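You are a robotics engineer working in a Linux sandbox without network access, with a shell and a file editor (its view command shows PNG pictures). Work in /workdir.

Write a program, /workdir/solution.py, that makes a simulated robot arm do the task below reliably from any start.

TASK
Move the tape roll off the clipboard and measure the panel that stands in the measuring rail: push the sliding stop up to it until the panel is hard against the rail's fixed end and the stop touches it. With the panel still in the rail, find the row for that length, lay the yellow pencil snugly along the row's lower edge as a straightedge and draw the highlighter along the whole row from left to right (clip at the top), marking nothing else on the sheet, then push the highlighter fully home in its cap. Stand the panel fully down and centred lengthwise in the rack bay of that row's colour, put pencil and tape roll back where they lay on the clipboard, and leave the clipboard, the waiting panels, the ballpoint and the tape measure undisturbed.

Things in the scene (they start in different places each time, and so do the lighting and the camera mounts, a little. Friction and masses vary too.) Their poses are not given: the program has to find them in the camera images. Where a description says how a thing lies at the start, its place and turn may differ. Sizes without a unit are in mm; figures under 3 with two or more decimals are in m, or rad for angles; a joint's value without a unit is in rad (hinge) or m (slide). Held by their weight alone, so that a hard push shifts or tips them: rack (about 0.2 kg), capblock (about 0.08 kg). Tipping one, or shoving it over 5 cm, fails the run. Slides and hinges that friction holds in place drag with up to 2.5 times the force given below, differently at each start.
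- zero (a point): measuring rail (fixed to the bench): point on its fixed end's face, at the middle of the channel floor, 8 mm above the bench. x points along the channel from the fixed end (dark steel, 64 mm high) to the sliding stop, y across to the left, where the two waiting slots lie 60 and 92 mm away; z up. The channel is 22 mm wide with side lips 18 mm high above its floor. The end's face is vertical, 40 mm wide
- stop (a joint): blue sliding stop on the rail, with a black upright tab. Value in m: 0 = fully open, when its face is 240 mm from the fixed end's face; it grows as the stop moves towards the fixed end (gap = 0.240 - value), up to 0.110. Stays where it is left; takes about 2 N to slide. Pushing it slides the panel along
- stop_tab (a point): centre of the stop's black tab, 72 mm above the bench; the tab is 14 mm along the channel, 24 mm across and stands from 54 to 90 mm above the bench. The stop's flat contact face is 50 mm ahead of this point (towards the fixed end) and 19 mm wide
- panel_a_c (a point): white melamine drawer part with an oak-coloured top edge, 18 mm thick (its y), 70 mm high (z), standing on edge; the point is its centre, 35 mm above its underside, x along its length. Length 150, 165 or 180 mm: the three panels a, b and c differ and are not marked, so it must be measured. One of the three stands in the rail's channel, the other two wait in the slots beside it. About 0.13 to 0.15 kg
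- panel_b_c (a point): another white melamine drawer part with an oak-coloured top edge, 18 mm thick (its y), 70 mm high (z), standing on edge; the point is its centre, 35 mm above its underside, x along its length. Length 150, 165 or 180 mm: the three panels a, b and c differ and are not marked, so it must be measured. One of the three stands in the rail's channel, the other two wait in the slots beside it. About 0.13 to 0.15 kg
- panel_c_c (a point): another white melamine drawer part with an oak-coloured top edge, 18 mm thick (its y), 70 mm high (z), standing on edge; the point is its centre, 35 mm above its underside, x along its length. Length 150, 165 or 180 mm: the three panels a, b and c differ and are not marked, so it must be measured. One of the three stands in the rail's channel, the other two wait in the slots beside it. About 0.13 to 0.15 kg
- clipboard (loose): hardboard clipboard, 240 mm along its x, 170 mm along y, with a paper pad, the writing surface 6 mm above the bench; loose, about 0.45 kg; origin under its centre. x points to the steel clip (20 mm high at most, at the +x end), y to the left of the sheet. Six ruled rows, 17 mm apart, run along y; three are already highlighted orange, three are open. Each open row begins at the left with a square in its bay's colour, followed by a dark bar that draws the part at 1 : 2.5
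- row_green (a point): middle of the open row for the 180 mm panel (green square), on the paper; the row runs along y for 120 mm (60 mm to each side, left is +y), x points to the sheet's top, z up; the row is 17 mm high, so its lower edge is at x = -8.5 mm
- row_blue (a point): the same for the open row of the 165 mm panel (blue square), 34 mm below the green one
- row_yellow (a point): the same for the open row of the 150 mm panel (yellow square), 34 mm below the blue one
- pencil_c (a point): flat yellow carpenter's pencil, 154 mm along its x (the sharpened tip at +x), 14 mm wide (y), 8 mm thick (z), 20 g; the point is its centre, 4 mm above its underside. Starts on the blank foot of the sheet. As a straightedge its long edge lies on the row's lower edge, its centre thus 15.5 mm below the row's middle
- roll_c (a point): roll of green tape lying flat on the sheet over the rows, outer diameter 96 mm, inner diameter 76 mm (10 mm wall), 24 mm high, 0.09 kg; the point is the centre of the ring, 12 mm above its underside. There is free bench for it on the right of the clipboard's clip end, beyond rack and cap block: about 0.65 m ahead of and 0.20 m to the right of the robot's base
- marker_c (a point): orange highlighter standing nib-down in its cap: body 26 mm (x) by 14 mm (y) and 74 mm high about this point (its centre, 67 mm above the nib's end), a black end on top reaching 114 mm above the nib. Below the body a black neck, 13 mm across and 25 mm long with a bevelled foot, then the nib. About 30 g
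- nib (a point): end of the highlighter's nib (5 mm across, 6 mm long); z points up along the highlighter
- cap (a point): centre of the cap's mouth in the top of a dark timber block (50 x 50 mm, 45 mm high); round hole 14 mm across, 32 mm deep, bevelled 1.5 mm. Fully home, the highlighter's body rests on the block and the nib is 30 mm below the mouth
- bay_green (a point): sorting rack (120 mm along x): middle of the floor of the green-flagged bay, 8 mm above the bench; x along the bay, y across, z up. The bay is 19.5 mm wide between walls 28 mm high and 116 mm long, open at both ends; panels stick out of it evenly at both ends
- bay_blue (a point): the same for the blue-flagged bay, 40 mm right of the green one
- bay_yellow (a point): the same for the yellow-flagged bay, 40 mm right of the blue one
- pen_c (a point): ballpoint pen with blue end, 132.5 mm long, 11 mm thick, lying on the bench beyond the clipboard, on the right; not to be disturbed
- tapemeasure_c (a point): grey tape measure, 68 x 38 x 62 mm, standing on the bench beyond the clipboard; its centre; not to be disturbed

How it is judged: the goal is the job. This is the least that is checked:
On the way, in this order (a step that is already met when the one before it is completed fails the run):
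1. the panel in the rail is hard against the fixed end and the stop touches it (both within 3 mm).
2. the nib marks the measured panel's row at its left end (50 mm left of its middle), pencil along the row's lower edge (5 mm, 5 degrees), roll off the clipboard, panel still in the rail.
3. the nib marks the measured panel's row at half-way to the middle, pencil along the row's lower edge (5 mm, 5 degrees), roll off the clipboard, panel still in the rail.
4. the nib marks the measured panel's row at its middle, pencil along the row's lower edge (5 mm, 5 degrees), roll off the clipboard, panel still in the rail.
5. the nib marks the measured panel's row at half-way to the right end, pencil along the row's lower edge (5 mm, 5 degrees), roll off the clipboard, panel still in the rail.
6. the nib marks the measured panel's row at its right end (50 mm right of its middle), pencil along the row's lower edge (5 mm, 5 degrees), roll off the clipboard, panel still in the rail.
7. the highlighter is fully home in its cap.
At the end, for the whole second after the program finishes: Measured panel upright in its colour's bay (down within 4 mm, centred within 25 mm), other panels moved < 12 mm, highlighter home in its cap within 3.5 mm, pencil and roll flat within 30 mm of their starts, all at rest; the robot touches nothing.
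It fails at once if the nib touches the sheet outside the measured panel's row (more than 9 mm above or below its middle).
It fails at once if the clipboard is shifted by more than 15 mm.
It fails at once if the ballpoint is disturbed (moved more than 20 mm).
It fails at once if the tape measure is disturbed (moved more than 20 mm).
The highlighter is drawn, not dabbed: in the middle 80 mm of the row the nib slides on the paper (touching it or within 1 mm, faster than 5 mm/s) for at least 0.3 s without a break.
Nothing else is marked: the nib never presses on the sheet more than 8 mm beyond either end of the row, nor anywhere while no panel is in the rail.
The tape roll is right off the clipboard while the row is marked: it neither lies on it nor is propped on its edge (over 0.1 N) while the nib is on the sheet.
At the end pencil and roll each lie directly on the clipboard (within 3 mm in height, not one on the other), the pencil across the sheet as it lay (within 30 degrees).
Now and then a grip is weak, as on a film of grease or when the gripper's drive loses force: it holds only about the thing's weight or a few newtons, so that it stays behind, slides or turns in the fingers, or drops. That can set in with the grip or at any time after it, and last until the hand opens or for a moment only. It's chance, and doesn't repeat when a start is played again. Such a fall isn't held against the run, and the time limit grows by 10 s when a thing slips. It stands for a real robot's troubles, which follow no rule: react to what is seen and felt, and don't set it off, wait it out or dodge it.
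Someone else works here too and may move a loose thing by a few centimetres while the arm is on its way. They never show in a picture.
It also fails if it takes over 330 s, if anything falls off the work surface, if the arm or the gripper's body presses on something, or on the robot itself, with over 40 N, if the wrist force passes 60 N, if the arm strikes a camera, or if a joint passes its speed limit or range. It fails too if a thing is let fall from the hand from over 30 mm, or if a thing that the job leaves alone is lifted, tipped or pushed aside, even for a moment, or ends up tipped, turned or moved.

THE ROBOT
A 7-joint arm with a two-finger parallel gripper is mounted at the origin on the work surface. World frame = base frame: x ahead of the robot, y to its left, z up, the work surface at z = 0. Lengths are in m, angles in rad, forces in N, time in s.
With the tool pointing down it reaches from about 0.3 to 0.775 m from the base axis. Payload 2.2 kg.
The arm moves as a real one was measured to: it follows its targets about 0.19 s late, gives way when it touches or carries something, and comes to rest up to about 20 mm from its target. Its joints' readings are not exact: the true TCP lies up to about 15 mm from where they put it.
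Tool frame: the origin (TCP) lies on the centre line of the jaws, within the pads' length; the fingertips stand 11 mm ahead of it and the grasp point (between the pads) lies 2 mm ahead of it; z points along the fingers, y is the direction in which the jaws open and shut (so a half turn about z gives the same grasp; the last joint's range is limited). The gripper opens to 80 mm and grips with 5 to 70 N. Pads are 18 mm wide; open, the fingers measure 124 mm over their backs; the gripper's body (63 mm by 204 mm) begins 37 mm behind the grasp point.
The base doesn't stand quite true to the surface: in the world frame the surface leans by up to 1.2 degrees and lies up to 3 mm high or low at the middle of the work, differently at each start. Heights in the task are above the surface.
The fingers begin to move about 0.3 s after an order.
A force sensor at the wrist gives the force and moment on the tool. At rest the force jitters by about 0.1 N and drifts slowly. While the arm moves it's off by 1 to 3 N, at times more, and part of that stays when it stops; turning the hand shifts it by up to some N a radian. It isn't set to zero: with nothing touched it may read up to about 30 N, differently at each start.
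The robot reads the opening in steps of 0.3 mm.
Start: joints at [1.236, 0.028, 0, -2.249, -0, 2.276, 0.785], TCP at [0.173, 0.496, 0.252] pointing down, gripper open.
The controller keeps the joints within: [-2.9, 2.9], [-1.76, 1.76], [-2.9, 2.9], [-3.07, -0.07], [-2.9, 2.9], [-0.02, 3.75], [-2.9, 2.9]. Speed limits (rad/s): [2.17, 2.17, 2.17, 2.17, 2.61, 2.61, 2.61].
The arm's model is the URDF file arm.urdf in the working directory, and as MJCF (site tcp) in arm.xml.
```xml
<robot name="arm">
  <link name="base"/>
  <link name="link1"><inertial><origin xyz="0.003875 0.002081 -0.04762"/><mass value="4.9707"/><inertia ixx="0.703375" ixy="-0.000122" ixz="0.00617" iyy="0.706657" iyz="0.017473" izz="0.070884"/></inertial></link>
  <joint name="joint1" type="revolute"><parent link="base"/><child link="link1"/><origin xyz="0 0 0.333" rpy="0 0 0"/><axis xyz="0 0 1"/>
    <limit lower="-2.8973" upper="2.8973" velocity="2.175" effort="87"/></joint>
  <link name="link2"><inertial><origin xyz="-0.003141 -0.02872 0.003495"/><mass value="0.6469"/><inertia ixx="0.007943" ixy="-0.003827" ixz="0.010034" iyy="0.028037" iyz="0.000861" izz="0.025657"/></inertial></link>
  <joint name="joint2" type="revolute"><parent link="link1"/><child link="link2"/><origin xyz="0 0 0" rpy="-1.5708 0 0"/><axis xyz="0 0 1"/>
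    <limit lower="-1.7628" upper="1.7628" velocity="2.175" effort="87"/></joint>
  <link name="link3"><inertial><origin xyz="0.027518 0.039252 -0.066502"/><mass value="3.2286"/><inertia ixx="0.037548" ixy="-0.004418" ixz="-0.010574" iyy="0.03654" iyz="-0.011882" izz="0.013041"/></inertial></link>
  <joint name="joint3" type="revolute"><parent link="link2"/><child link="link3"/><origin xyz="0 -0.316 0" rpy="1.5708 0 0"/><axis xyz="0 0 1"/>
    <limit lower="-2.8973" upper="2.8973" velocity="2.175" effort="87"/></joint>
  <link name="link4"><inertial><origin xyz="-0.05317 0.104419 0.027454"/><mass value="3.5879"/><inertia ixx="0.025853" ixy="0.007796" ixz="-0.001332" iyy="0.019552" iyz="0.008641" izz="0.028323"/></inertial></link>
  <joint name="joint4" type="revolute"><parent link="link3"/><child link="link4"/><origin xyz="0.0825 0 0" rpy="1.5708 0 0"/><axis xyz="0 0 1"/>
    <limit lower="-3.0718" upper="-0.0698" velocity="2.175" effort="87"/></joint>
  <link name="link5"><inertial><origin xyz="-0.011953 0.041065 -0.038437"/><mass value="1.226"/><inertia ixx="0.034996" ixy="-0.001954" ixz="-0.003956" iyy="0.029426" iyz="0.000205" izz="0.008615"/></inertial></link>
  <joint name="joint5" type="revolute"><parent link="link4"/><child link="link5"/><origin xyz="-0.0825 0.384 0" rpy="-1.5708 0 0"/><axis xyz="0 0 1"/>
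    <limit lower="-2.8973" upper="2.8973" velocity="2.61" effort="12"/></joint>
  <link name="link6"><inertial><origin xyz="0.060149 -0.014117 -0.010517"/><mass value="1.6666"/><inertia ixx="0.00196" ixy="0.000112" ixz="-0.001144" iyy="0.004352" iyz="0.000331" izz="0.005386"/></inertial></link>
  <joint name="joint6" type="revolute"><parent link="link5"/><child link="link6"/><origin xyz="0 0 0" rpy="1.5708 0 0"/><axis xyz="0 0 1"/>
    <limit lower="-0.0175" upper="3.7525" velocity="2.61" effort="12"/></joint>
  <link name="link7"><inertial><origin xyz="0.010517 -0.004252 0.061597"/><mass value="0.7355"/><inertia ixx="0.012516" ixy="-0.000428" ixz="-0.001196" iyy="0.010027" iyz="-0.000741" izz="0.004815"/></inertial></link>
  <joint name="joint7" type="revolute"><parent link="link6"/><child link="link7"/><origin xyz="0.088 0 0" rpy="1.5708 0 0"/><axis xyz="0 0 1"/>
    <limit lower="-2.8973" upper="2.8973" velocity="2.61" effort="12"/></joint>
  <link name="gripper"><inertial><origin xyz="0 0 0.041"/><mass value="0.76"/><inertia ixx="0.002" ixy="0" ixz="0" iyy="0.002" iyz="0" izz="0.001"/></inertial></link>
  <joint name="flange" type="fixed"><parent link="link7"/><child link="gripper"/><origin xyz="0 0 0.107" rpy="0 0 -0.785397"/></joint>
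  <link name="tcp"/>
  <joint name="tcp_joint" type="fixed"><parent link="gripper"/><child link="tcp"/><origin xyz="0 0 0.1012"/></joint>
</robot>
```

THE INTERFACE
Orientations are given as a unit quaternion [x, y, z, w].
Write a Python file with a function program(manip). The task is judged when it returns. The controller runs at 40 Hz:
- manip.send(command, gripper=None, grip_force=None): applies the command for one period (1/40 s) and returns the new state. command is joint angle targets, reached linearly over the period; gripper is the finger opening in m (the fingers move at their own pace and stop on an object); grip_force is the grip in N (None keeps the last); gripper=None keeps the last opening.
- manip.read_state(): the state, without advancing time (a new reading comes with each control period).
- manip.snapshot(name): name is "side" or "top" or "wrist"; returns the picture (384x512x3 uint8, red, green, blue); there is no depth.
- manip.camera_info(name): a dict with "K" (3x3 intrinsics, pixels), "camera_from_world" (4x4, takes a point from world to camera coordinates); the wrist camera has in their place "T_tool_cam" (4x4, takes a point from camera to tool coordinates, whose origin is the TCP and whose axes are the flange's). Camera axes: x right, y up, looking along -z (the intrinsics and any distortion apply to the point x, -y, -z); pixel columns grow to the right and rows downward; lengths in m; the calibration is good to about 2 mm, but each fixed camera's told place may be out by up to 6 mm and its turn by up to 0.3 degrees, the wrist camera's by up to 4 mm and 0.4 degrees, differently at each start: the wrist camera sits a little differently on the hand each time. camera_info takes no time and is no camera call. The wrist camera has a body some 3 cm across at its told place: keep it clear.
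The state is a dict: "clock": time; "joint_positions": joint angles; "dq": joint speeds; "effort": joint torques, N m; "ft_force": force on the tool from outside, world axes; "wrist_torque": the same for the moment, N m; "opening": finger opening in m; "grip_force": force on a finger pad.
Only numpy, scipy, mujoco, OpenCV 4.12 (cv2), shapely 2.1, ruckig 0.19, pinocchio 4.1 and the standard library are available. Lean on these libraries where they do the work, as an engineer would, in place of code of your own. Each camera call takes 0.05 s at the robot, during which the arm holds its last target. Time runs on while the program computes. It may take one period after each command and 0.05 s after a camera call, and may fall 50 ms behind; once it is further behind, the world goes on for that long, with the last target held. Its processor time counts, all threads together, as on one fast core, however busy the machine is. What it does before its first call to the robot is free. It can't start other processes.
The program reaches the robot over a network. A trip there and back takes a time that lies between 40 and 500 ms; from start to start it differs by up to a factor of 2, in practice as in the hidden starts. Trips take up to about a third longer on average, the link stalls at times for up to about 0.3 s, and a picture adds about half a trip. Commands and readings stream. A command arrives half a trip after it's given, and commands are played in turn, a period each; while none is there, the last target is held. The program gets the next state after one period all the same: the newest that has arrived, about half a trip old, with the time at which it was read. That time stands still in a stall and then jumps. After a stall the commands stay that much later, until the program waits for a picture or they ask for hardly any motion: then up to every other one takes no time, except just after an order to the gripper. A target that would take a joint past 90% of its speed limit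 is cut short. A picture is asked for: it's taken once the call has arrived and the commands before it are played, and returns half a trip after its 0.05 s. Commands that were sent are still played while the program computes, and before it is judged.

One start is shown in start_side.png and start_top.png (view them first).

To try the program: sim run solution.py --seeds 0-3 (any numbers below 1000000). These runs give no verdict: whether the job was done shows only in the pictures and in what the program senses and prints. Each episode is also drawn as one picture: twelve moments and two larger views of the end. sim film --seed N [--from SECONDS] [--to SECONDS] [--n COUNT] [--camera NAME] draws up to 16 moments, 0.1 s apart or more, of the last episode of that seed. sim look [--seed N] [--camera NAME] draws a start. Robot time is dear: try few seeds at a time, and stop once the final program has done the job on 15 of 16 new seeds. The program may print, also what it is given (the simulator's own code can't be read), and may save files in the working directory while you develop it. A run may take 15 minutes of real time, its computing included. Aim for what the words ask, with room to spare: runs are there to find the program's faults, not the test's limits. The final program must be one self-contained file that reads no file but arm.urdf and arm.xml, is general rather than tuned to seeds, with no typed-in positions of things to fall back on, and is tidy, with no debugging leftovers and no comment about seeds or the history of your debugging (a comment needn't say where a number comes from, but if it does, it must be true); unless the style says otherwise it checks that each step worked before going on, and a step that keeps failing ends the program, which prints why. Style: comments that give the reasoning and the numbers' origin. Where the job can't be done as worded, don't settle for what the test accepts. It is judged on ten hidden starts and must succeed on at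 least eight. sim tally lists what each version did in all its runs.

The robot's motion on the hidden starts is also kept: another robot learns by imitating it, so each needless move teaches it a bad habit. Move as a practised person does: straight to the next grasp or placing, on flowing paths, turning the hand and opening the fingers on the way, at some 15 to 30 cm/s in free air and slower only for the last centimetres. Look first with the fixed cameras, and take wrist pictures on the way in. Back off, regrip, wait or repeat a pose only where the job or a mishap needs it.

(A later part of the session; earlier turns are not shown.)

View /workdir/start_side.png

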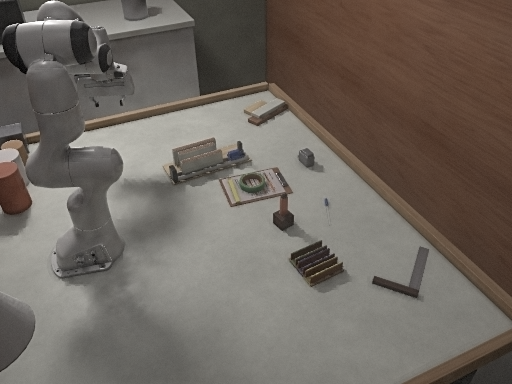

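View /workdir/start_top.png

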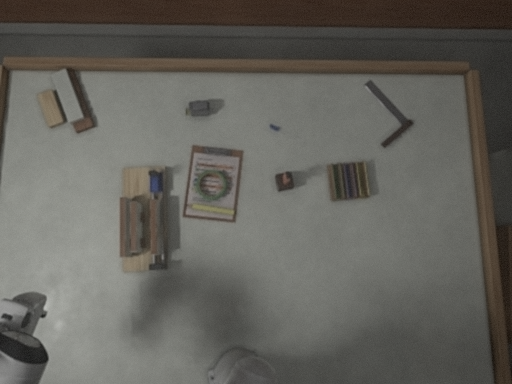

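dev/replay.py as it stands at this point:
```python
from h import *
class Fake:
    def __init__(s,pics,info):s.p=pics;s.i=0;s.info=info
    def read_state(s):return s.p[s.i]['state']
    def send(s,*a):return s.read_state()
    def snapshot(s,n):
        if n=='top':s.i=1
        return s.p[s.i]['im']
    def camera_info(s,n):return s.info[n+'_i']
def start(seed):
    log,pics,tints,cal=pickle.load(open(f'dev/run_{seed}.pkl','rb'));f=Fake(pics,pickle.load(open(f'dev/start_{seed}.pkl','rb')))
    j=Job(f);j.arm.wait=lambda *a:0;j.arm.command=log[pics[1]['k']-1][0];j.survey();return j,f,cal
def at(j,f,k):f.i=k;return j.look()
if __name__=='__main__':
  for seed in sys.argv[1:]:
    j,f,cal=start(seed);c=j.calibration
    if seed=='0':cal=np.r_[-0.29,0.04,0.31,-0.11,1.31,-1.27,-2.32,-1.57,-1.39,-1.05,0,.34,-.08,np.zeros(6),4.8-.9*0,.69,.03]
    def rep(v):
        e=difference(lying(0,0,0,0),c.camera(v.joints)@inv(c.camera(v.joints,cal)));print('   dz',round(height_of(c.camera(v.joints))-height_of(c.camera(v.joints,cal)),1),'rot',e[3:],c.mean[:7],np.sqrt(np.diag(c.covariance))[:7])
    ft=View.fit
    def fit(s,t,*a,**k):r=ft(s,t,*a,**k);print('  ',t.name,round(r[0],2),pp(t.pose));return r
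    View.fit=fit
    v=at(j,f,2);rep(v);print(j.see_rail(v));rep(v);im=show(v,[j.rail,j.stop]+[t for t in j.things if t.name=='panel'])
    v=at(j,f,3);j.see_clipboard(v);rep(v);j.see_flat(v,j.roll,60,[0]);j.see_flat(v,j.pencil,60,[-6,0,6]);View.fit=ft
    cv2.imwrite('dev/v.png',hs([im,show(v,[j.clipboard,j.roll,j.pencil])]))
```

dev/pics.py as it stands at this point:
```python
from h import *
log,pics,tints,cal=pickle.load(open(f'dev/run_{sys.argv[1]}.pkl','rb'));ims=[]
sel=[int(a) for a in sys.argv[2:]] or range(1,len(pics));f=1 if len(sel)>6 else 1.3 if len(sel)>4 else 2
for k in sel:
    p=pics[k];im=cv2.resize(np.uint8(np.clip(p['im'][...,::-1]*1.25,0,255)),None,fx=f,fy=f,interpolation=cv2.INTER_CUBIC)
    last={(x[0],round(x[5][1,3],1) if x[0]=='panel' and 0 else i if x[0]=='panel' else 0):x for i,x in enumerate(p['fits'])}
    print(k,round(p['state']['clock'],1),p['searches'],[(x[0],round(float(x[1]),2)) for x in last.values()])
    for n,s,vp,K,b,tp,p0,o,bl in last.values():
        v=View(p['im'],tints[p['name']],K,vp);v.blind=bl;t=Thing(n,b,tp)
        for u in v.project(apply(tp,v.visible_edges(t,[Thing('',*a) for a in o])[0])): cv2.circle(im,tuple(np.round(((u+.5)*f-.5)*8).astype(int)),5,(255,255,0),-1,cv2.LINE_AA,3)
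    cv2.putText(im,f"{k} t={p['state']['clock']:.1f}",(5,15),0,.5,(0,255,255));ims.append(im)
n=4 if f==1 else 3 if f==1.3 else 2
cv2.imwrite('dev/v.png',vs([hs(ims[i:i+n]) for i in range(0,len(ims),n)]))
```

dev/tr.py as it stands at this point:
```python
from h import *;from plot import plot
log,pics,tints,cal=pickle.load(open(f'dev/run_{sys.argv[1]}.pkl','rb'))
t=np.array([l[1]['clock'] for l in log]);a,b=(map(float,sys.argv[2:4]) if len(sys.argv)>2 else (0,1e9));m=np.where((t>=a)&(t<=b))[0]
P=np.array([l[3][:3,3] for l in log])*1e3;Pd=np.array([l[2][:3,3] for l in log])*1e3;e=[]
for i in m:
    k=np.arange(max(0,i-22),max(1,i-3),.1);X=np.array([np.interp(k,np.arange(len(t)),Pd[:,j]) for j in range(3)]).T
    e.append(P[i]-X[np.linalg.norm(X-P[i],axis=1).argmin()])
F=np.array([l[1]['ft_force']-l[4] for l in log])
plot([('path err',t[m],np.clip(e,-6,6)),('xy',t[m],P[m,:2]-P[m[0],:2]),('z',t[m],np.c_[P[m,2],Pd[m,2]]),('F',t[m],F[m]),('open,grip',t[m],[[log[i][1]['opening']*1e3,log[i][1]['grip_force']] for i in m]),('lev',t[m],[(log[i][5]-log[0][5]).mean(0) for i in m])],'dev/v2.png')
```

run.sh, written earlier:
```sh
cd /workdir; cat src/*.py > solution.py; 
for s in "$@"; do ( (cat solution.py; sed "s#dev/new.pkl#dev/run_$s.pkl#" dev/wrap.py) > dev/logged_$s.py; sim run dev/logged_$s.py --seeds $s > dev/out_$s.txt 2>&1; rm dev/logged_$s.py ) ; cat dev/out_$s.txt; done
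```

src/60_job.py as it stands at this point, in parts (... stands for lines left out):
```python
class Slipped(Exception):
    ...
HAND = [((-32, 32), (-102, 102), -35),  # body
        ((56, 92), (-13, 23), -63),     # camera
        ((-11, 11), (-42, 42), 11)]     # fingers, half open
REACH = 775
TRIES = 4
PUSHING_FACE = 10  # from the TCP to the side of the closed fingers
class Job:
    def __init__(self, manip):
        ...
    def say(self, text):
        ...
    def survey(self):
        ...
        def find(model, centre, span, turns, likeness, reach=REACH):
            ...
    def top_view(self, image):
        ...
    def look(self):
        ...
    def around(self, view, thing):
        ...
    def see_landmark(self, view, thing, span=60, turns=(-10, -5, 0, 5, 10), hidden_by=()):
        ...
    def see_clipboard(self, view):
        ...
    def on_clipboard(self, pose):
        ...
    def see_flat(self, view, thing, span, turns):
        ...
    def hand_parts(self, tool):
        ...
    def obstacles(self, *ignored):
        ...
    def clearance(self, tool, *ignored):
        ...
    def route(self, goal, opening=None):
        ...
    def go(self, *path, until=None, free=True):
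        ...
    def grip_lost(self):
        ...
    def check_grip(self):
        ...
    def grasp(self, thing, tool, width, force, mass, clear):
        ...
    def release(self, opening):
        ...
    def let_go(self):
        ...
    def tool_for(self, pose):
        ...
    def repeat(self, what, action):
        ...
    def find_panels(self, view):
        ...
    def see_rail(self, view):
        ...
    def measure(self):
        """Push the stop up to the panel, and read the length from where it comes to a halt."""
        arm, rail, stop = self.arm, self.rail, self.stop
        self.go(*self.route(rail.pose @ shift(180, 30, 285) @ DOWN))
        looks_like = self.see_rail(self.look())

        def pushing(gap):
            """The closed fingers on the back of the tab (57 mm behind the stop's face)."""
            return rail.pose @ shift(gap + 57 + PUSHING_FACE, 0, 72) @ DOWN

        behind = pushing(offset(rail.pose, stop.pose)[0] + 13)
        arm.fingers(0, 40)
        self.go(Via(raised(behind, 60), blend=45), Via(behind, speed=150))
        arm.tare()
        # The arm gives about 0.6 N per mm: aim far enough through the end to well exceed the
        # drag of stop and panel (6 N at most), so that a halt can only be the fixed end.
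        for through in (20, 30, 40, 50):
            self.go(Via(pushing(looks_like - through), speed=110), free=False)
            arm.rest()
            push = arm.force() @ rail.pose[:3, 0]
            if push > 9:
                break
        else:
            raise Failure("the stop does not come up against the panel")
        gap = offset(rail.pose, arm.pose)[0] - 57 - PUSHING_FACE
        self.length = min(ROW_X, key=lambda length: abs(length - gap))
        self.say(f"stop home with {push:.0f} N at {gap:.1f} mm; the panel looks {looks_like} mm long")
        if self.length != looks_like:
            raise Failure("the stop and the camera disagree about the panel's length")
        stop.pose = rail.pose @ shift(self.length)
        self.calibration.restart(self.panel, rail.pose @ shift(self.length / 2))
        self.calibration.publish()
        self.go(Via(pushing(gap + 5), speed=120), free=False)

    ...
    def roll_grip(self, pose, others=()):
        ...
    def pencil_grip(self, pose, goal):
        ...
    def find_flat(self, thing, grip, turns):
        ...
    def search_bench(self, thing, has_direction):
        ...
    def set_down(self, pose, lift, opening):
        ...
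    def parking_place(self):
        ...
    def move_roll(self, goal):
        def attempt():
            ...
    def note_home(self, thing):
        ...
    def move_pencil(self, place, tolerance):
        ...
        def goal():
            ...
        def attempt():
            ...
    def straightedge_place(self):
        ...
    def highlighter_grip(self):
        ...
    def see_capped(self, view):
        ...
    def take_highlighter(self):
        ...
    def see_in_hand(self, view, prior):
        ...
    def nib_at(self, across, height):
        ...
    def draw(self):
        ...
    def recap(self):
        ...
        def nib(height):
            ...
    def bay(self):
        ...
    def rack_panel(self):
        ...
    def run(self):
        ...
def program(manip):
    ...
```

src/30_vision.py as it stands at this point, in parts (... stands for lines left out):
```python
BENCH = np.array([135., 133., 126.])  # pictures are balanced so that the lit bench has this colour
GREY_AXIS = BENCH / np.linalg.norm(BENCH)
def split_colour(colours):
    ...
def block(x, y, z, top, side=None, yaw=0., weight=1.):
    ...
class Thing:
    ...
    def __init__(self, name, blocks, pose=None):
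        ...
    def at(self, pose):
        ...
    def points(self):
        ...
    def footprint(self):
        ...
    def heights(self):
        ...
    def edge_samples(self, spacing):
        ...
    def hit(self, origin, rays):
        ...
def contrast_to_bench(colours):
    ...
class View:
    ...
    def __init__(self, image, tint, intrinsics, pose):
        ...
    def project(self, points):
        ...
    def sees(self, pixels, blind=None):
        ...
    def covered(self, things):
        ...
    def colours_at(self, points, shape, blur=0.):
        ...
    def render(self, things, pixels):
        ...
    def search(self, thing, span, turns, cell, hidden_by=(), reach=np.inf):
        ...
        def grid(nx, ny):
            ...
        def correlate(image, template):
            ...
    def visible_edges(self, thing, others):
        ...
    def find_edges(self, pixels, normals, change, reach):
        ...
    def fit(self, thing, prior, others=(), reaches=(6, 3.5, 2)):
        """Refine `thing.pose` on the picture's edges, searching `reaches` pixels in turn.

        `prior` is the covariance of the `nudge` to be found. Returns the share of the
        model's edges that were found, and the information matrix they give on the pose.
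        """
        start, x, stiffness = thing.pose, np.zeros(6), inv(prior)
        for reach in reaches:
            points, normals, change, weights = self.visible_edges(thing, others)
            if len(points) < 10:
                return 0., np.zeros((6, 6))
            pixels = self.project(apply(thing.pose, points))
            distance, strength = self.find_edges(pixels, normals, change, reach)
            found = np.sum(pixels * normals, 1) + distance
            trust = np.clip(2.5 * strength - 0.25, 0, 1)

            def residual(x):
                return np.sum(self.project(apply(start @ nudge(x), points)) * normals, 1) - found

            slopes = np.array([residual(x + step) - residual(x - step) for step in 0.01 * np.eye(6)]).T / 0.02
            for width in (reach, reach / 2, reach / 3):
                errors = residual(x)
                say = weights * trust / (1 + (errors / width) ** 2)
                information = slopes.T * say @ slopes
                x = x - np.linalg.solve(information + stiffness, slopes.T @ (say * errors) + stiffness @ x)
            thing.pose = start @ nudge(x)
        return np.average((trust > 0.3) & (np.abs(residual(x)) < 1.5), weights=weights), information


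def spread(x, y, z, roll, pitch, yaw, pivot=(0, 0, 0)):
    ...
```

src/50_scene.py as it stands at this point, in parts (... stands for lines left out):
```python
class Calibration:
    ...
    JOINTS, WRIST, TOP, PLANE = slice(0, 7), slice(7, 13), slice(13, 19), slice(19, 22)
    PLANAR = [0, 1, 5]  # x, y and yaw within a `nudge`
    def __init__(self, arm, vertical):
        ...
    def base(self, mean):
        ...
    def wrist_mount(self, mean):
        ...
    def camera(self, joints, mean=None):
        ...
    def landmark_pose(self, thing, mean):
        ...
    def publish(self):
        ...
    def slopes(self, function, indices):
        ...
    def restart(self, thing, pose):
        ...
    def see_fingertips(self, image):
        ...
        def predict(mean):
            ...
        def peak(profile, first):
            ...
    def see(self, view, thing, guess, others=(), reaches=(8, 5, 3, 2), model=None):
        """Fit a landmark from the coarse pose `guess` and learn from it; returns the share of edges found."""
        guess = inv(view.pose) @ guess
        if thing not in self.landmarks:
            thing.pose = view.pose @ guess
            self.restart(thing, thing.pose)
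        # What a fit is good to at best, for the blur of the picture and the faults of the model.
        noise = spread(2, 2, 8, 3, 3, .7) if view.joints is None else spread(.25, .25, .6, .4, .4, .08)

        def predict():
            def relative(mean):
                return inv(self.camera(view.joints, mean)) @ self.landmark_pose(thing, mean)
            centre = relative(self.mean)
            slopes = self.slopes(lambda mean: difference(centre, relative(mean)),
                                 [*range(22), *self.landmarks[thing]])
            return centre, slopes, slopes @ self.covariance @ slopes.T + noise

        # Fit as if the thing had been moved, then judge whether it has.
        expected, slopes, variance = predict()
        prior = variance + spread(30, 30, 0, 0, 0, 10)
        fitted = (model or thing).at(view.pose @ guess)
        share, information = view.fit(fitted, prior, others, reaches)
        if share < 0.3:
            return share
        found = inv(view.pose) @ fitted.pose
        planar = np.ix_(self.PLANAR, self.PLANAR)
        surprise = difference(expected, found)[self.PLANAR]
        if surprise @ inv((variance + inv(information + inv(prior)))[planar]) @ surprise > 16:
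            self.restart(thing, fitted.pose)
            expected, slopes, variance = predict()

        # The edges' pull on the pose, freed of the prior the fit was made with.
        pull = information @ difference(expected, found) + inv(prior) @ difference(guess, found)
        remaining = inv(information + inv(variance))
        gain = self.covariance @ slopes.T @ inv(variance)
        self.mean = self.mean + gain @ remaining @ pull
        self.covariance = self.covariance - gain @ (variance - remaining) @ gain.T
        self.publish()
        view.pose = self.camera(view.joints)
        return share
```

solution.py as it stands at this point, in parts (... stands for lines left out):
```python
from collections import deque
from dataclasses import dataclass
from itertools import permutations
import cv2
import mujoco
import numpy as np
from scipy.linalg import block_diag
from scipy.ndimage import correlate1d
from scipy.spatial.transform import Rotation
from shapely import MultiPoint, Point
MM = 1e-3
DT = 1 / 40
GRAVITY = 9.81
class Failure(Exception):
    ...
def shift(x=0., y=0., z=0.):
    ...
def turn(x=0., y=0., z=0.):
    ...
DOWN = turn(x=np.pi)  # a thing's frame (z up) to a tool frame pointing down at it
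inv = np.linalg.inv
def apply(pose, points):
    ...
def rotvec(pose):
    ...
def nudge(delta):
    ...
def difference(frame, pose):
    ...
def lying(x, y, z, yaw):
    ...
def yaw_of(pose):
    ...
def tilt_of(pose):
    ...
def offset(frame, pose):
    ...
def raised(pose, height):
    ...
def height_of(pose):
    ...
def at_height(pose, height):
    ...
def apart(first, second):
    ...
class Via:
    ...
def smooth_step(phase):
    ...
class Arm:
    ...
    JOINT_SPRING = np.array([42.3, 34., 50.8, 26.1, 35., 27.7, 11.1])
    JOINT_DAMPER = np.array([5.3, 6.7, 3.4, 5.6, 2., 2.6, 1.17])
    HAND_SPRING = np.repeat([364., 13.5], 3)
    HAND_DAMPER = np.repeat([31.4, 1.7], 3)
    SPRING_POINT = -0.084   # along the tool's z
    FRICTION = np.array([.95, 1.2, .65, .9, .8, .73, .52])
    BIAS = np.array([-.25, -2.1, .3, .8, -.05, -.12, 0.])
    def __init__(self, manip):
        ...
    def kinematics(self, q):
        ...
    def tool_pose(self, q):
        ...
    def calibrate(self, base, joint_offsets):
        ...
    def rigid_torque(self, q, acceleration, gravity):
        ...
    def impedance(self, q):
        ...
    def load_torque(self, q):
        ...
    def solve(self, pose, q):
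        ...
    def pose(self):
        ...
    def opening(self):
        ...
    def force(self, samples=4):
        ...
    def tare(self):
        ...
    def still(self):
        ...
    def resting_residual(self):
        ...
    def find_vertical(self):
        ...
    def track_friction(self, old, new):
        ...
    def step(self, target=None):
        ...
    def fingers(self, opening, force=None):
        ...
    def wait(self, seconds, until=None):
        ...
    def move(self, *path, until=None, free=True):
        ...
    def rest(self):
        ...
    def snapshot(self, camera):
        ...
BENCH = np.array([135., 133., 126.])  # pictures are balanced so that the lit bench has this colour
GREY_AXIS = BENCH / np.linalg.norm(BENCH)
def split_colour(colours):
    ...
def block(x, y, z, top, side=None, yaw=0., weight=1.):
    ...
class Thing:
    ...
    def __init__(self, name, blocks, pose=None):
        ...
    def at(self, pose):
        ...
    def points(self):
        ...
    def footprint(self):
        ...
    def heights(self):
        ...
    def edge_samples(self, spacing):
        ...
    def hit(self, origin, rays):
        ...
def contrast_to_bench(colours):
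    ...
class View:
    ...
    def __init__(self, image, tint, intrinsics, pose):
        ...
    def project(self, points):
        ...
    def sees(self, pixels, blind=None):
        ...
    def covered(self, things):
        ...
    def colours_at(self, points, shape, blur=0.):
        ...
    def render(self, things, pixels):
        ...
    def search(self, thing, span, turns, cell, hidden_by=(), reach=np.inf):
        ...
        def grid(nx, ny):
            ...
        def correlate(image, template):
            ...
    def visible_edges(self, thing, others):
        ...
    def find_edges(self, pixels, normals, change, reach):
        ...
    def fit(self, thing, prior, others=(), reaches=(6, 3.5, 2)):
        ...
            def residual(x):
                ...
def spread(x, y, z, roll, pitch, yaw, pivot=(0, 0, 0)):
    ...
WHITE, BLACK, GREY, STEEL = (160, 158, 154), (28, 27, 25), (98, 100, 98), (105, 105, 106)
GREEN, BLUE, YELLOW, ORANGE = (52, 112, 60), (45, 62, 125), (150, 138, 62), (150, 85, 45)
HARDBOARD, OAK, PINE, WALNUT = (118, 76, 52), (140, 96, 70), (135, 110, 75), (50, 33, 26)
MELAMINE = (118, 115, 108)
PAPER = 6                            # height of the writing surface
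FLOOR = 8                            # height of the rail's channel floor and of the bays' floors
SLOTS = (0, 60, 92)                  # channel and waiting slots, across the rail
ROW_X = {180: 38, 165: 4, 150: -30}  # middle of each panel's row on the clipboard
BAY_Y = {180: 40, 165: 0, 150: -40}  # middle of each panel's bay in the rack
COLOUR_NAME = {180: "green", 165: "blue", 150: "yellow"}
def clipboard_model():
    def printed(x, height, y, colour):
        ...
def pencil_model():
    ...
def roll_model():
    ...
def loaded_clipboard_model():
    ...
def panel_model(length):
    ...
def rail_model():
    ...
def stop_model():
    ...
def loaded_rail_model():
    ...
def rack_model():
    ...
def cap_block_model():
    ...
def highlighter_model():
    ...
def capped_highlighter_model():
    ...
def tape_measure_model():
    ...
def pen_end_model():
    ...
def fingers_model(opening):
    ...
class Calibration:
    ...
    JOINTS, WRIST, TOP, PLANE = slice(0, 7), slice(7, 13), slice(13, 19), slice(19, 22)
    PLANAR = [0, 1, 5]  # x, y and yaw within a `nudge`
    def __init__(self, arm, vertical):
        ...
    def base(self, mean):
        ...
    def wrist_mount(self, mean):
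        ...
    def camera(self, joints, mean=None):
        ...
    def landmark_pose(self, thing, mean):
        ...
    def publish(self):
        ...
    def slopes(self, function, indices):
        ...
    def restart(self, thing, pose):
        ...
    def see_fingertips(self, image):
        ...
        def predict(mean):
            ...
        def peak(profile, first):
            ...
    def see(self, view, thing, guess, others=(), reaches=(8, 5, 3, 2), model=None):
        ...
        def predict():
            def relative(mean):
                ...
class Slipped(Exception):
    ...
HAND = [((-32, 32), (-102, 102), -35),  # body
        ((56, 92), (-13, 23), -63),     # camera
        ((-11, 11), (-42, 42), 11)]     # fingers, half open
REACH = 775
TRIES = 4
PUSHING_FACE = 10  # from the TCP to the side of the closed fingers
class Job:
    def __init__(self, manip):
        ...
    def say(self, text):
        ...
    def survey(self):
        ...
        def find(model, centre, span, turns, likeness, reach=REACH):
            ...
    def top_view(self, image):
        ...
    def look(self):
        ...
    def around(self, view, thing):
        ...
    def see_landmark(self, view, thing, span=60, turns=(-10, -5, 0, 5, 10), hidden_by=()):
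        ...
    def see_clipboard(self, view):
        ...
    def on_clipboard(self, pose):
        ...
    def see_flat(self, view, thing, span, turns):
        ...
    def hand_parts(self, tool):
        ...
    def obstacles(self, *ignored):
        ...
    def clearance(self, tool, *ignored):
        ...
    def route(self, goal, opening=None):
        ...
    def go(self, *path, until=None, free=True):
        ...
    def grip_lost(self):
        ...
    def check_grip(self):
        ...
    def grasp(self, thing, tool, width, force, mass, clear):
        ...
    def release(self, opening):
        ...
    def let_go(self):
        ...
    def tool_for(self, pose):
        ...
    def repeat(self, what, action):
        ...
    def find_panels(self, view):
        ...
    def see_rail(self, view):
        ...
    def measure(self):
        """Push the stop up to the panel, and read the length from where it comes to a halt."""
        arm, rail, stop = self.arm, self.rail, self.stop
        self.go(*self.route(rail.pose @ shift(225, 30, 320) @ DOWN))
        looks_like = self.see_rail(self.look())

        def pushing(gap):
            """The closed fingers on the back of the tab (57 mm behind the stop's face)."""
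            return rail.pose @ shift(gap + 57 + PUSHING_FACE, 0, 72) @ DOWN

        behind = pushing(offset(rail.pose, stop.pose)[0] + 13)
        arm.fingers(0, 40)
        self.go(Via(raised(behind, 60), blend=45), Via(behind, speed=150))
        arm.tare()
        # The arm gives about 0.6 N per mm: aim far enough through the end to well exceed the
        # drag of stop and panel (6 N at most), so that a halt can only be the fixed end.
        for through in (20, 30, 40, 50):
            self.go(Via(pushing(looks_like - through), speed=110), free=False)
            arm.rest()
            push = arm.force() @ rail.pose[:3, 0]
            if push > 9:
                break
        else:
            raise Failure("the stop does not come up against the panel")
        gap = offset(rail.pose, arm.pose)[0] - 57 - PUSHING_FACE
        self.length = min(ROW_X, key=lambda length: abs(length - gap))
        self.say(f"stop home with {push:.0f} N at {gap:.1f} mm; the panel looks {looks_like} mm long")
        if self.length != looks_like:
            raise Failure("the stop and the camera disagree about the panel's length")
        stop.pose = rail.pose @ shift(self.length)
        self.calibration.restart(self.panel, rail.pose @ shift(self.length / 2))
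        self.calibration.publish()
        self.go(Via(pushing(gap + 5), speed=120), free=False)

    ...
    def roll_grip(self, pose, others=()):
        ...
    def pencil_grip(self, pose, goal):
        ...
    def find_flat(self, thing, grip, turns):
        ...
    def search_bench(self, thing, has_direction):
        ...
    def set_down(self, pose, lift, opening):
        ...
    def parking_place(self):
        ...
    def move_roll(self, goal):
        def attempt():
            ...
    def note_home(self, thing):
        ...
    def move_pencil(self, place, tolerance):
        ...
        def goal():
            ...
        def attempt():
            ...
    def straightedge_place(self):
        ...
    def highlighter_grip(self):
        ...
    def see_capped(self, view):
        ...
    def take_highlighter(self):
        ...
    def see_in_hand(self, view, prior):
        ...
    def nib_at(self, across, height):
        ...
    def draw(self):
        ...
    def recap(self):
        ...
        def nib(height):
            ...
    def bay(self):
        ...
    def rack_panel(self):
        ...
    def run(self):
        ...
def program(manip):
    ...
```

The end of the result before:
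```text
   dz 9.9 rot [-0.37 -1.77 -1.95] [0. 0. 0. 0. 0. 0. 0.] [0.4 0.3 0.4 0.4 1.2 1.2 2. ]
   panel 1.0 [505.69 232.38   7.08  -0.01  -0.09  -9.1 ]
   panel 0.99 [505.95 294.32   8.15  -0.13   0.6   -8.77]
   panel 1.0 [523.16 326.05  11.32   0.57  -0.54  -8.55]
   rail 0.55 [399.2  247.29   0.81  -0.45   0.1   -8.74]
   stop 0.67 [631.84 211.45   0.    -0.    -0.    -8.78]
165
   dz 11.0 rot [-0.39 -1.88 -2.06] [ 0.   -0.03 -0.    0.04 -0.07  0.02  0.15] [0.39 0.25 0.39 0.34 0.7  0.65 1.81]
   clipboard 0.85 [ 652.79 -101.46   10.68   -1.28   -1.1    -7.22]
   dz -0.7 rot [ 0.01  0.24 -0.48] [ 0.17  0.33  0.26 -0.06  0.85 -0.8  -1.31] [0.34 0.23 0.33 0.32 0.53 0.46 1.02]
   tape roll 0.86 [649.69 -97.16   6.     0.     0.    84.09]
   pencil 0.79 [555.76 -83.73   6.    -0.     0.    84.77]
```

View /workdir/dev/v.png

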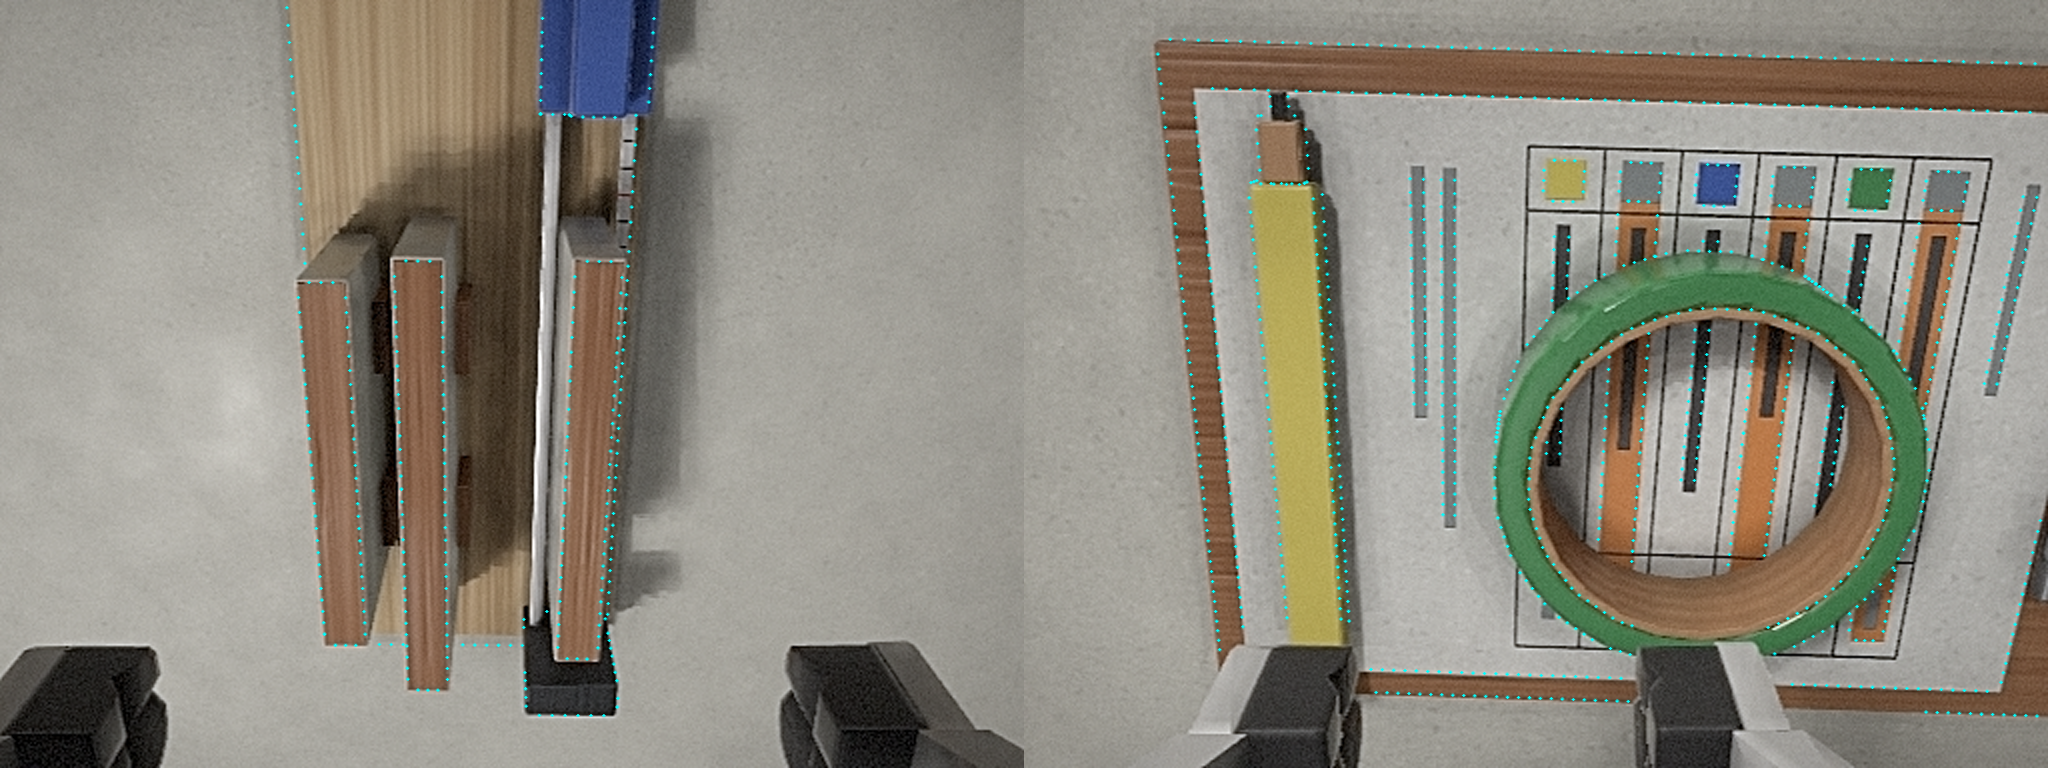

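```bash
cd /workdir; python3 - <<'E'
s=open('src/60_job.py').read()
s=s.replace("shift(180, 30, 285)","shift(225, 30, 320)")
open('src/60_job.py','w').write(s)
s=open('src/30_vision.py').read()
s=s.replace("(reach, reach / 2, reach / 4, reach / 4)","(reach, reach / 2, reach / 3)")
open('src/30_vision.py','w').write(s)
s=open('src/50_scene.py').read()
s=s.replace("if share < 0.45:","if share < 0.3:")
open('src/50_scene.py','w').write(s)
E
bash dev/run.sh 0; python3 dev/replay.py 0;  python3 dev/pics.py 0; python3 dev/tr.py 0
```

View /workdir/dev/v.png

View /workdir/dev/v2.png

```text
seed 0: ran (42.74 s, 1.43 s of it while the program computed)
  peaks (forces smoothed over 0.04 s; joint_speed as a share of its limit): {'wrist_N': 13.28, 'joint_speed': 0.65}
  printed:
      7.3 s  stop home with 12 N at 167.0 mm; the panel looks 165 mm long
     20.6 s  pencil laid -1.4 mm across, +0.4 mm along, -0.3 degrees off
     28.3 s  highlighter in hand 0.83 [-0.7 -0.5  0.6 -0.1  0.4 -0.1]
     29.7 s  nib [-2.  -0.7  2. ] [ 0.7 -0.5 -0.1]
     34.2 s  highlighter in hand 0.97 [ 0.1 -0.1  0.3 -0.1  0.1  0. ]
     36.8 s  cap [-2.3  1.9  7.9] [ 1.4  0.2 -0.4]
     38.6 s  highlighter -1.6 mm from home
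     41.3 s  giving up: the wrist camera does not show the panel in the rail
    cal [-0.07, 0.11, 0.38, -0.64, 1.55, -0.67, -2.61, -1.74, -1.38, -0.93, -0.04, 0.43, 0.07, 0.2, 2.74, 0.46, -0.19, 0.02, -0.06, 1.95, 0.49, -0.07]
seed 0 drawn, picture: /workdir/pics/film_30_0.png
1 run
   dz 9.6 rot [-0.54 -1.77 -2.1 ] [0. 0. 0. 0. 0. 0. 0.] [0.4 0.3 0.4 0.4 1.2 1.2 2. ]
   panel 0.95 [506.36 232.75   4.8   -0.09  -0.44  -9.17]
   panel 0.98 [503.82 295.15   8.35  -0.62   0.61  -8.96]
   panel 0.98 [522.16 330.64  13.43   0.39  -0.21  -8.88]
   rail 0.64 [407.52 256.75   8.67  -0.38  -1.3   -9.68]
   stop 0.77 [623.16 224.02   0.     0.     0.    -7.74]
165
   dz 1.4 rot [ 1.35 -0.28 -0.58] [-0.19  0.21 -0.04 -0.27  2.24 -0.24 -2.65] [0.35 0.24 0.36 0.33 0.57 0.51 0.96]
   clipboard 0.93 [647.46 -96.52   2.68   0.25  -0.16  -6.44]
   dz -0.4 rot [0.32 0.11 0.08] [ 0.02  0.29  0.22 -0.29  1.74 -0.52 -2.76] [0.33 0.23 0.33 0.32 0.43 0.41 0.82]
   tape roll 0.89 [649.24 -96.56   6.     0.    -0.    84.64]
   pencil 0.75 [555.35 -84.16   6.    -0.     0.    85.42]
1 0.6 [('rail', 0.77), ('rail', 0.78), ('clipboard', 0.65), ('clipboard', 0.64), ('rack', 0.72), ('rack', 0.74), ('cap block', 0.84), ('cap block', 0.81), ('tape measure', 0.84), ('tape measure', 0.89), ('ballpoint', 0.78), ('ballpoint', 0.75), ('tape roll', 0.52), ('pencil', 0.78)] [('clipboard', 0.49), ('rail', 0.44)]
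2 3.9 [('rail', 0.86), ('stop', 0.93)] [('panel', 0.95), ('panel', 0.98), ('panel', 0.98), ('rail', 0.64), ('stop', 0.77)]
3 10.7 [('clipboard', 0.71), ('tape roll', 0.87)] [('clipboard', 0.93), ('tape roll', 0.89)]
4 16.1 [('clipboard', 0.79), ('pencil', 0.92), ('pencil', 0.95)] [('clipboard', 0.98), ('pencil', 0.93)]
5 20.6 [('clipboard', 0.82), ('pencil', 0.93), ('pencil', 0.94)] [('clipboard', 0.99), ('pencil', 0.93)]
6 23.7 [('cap block', 0.86), ('cap block', 0.92)] [('cap block', 1.0), ('highlighter', 0.93)]
7 28.3 [('clipboard', 0.73)] [('clipboard', 0.98), ('highlighter', 0.83)]
8 34.2 [('cap block', 0.92)] [('cap block', 0.98), ('highlighter', 0.97)]
9 38.6 [('cap block', 0.85), ('cap block', 0.92)] [('cap block', 1.0), ('highlighter', 0.82)]
10 41.3 [] [('panel', 0.29)]
```

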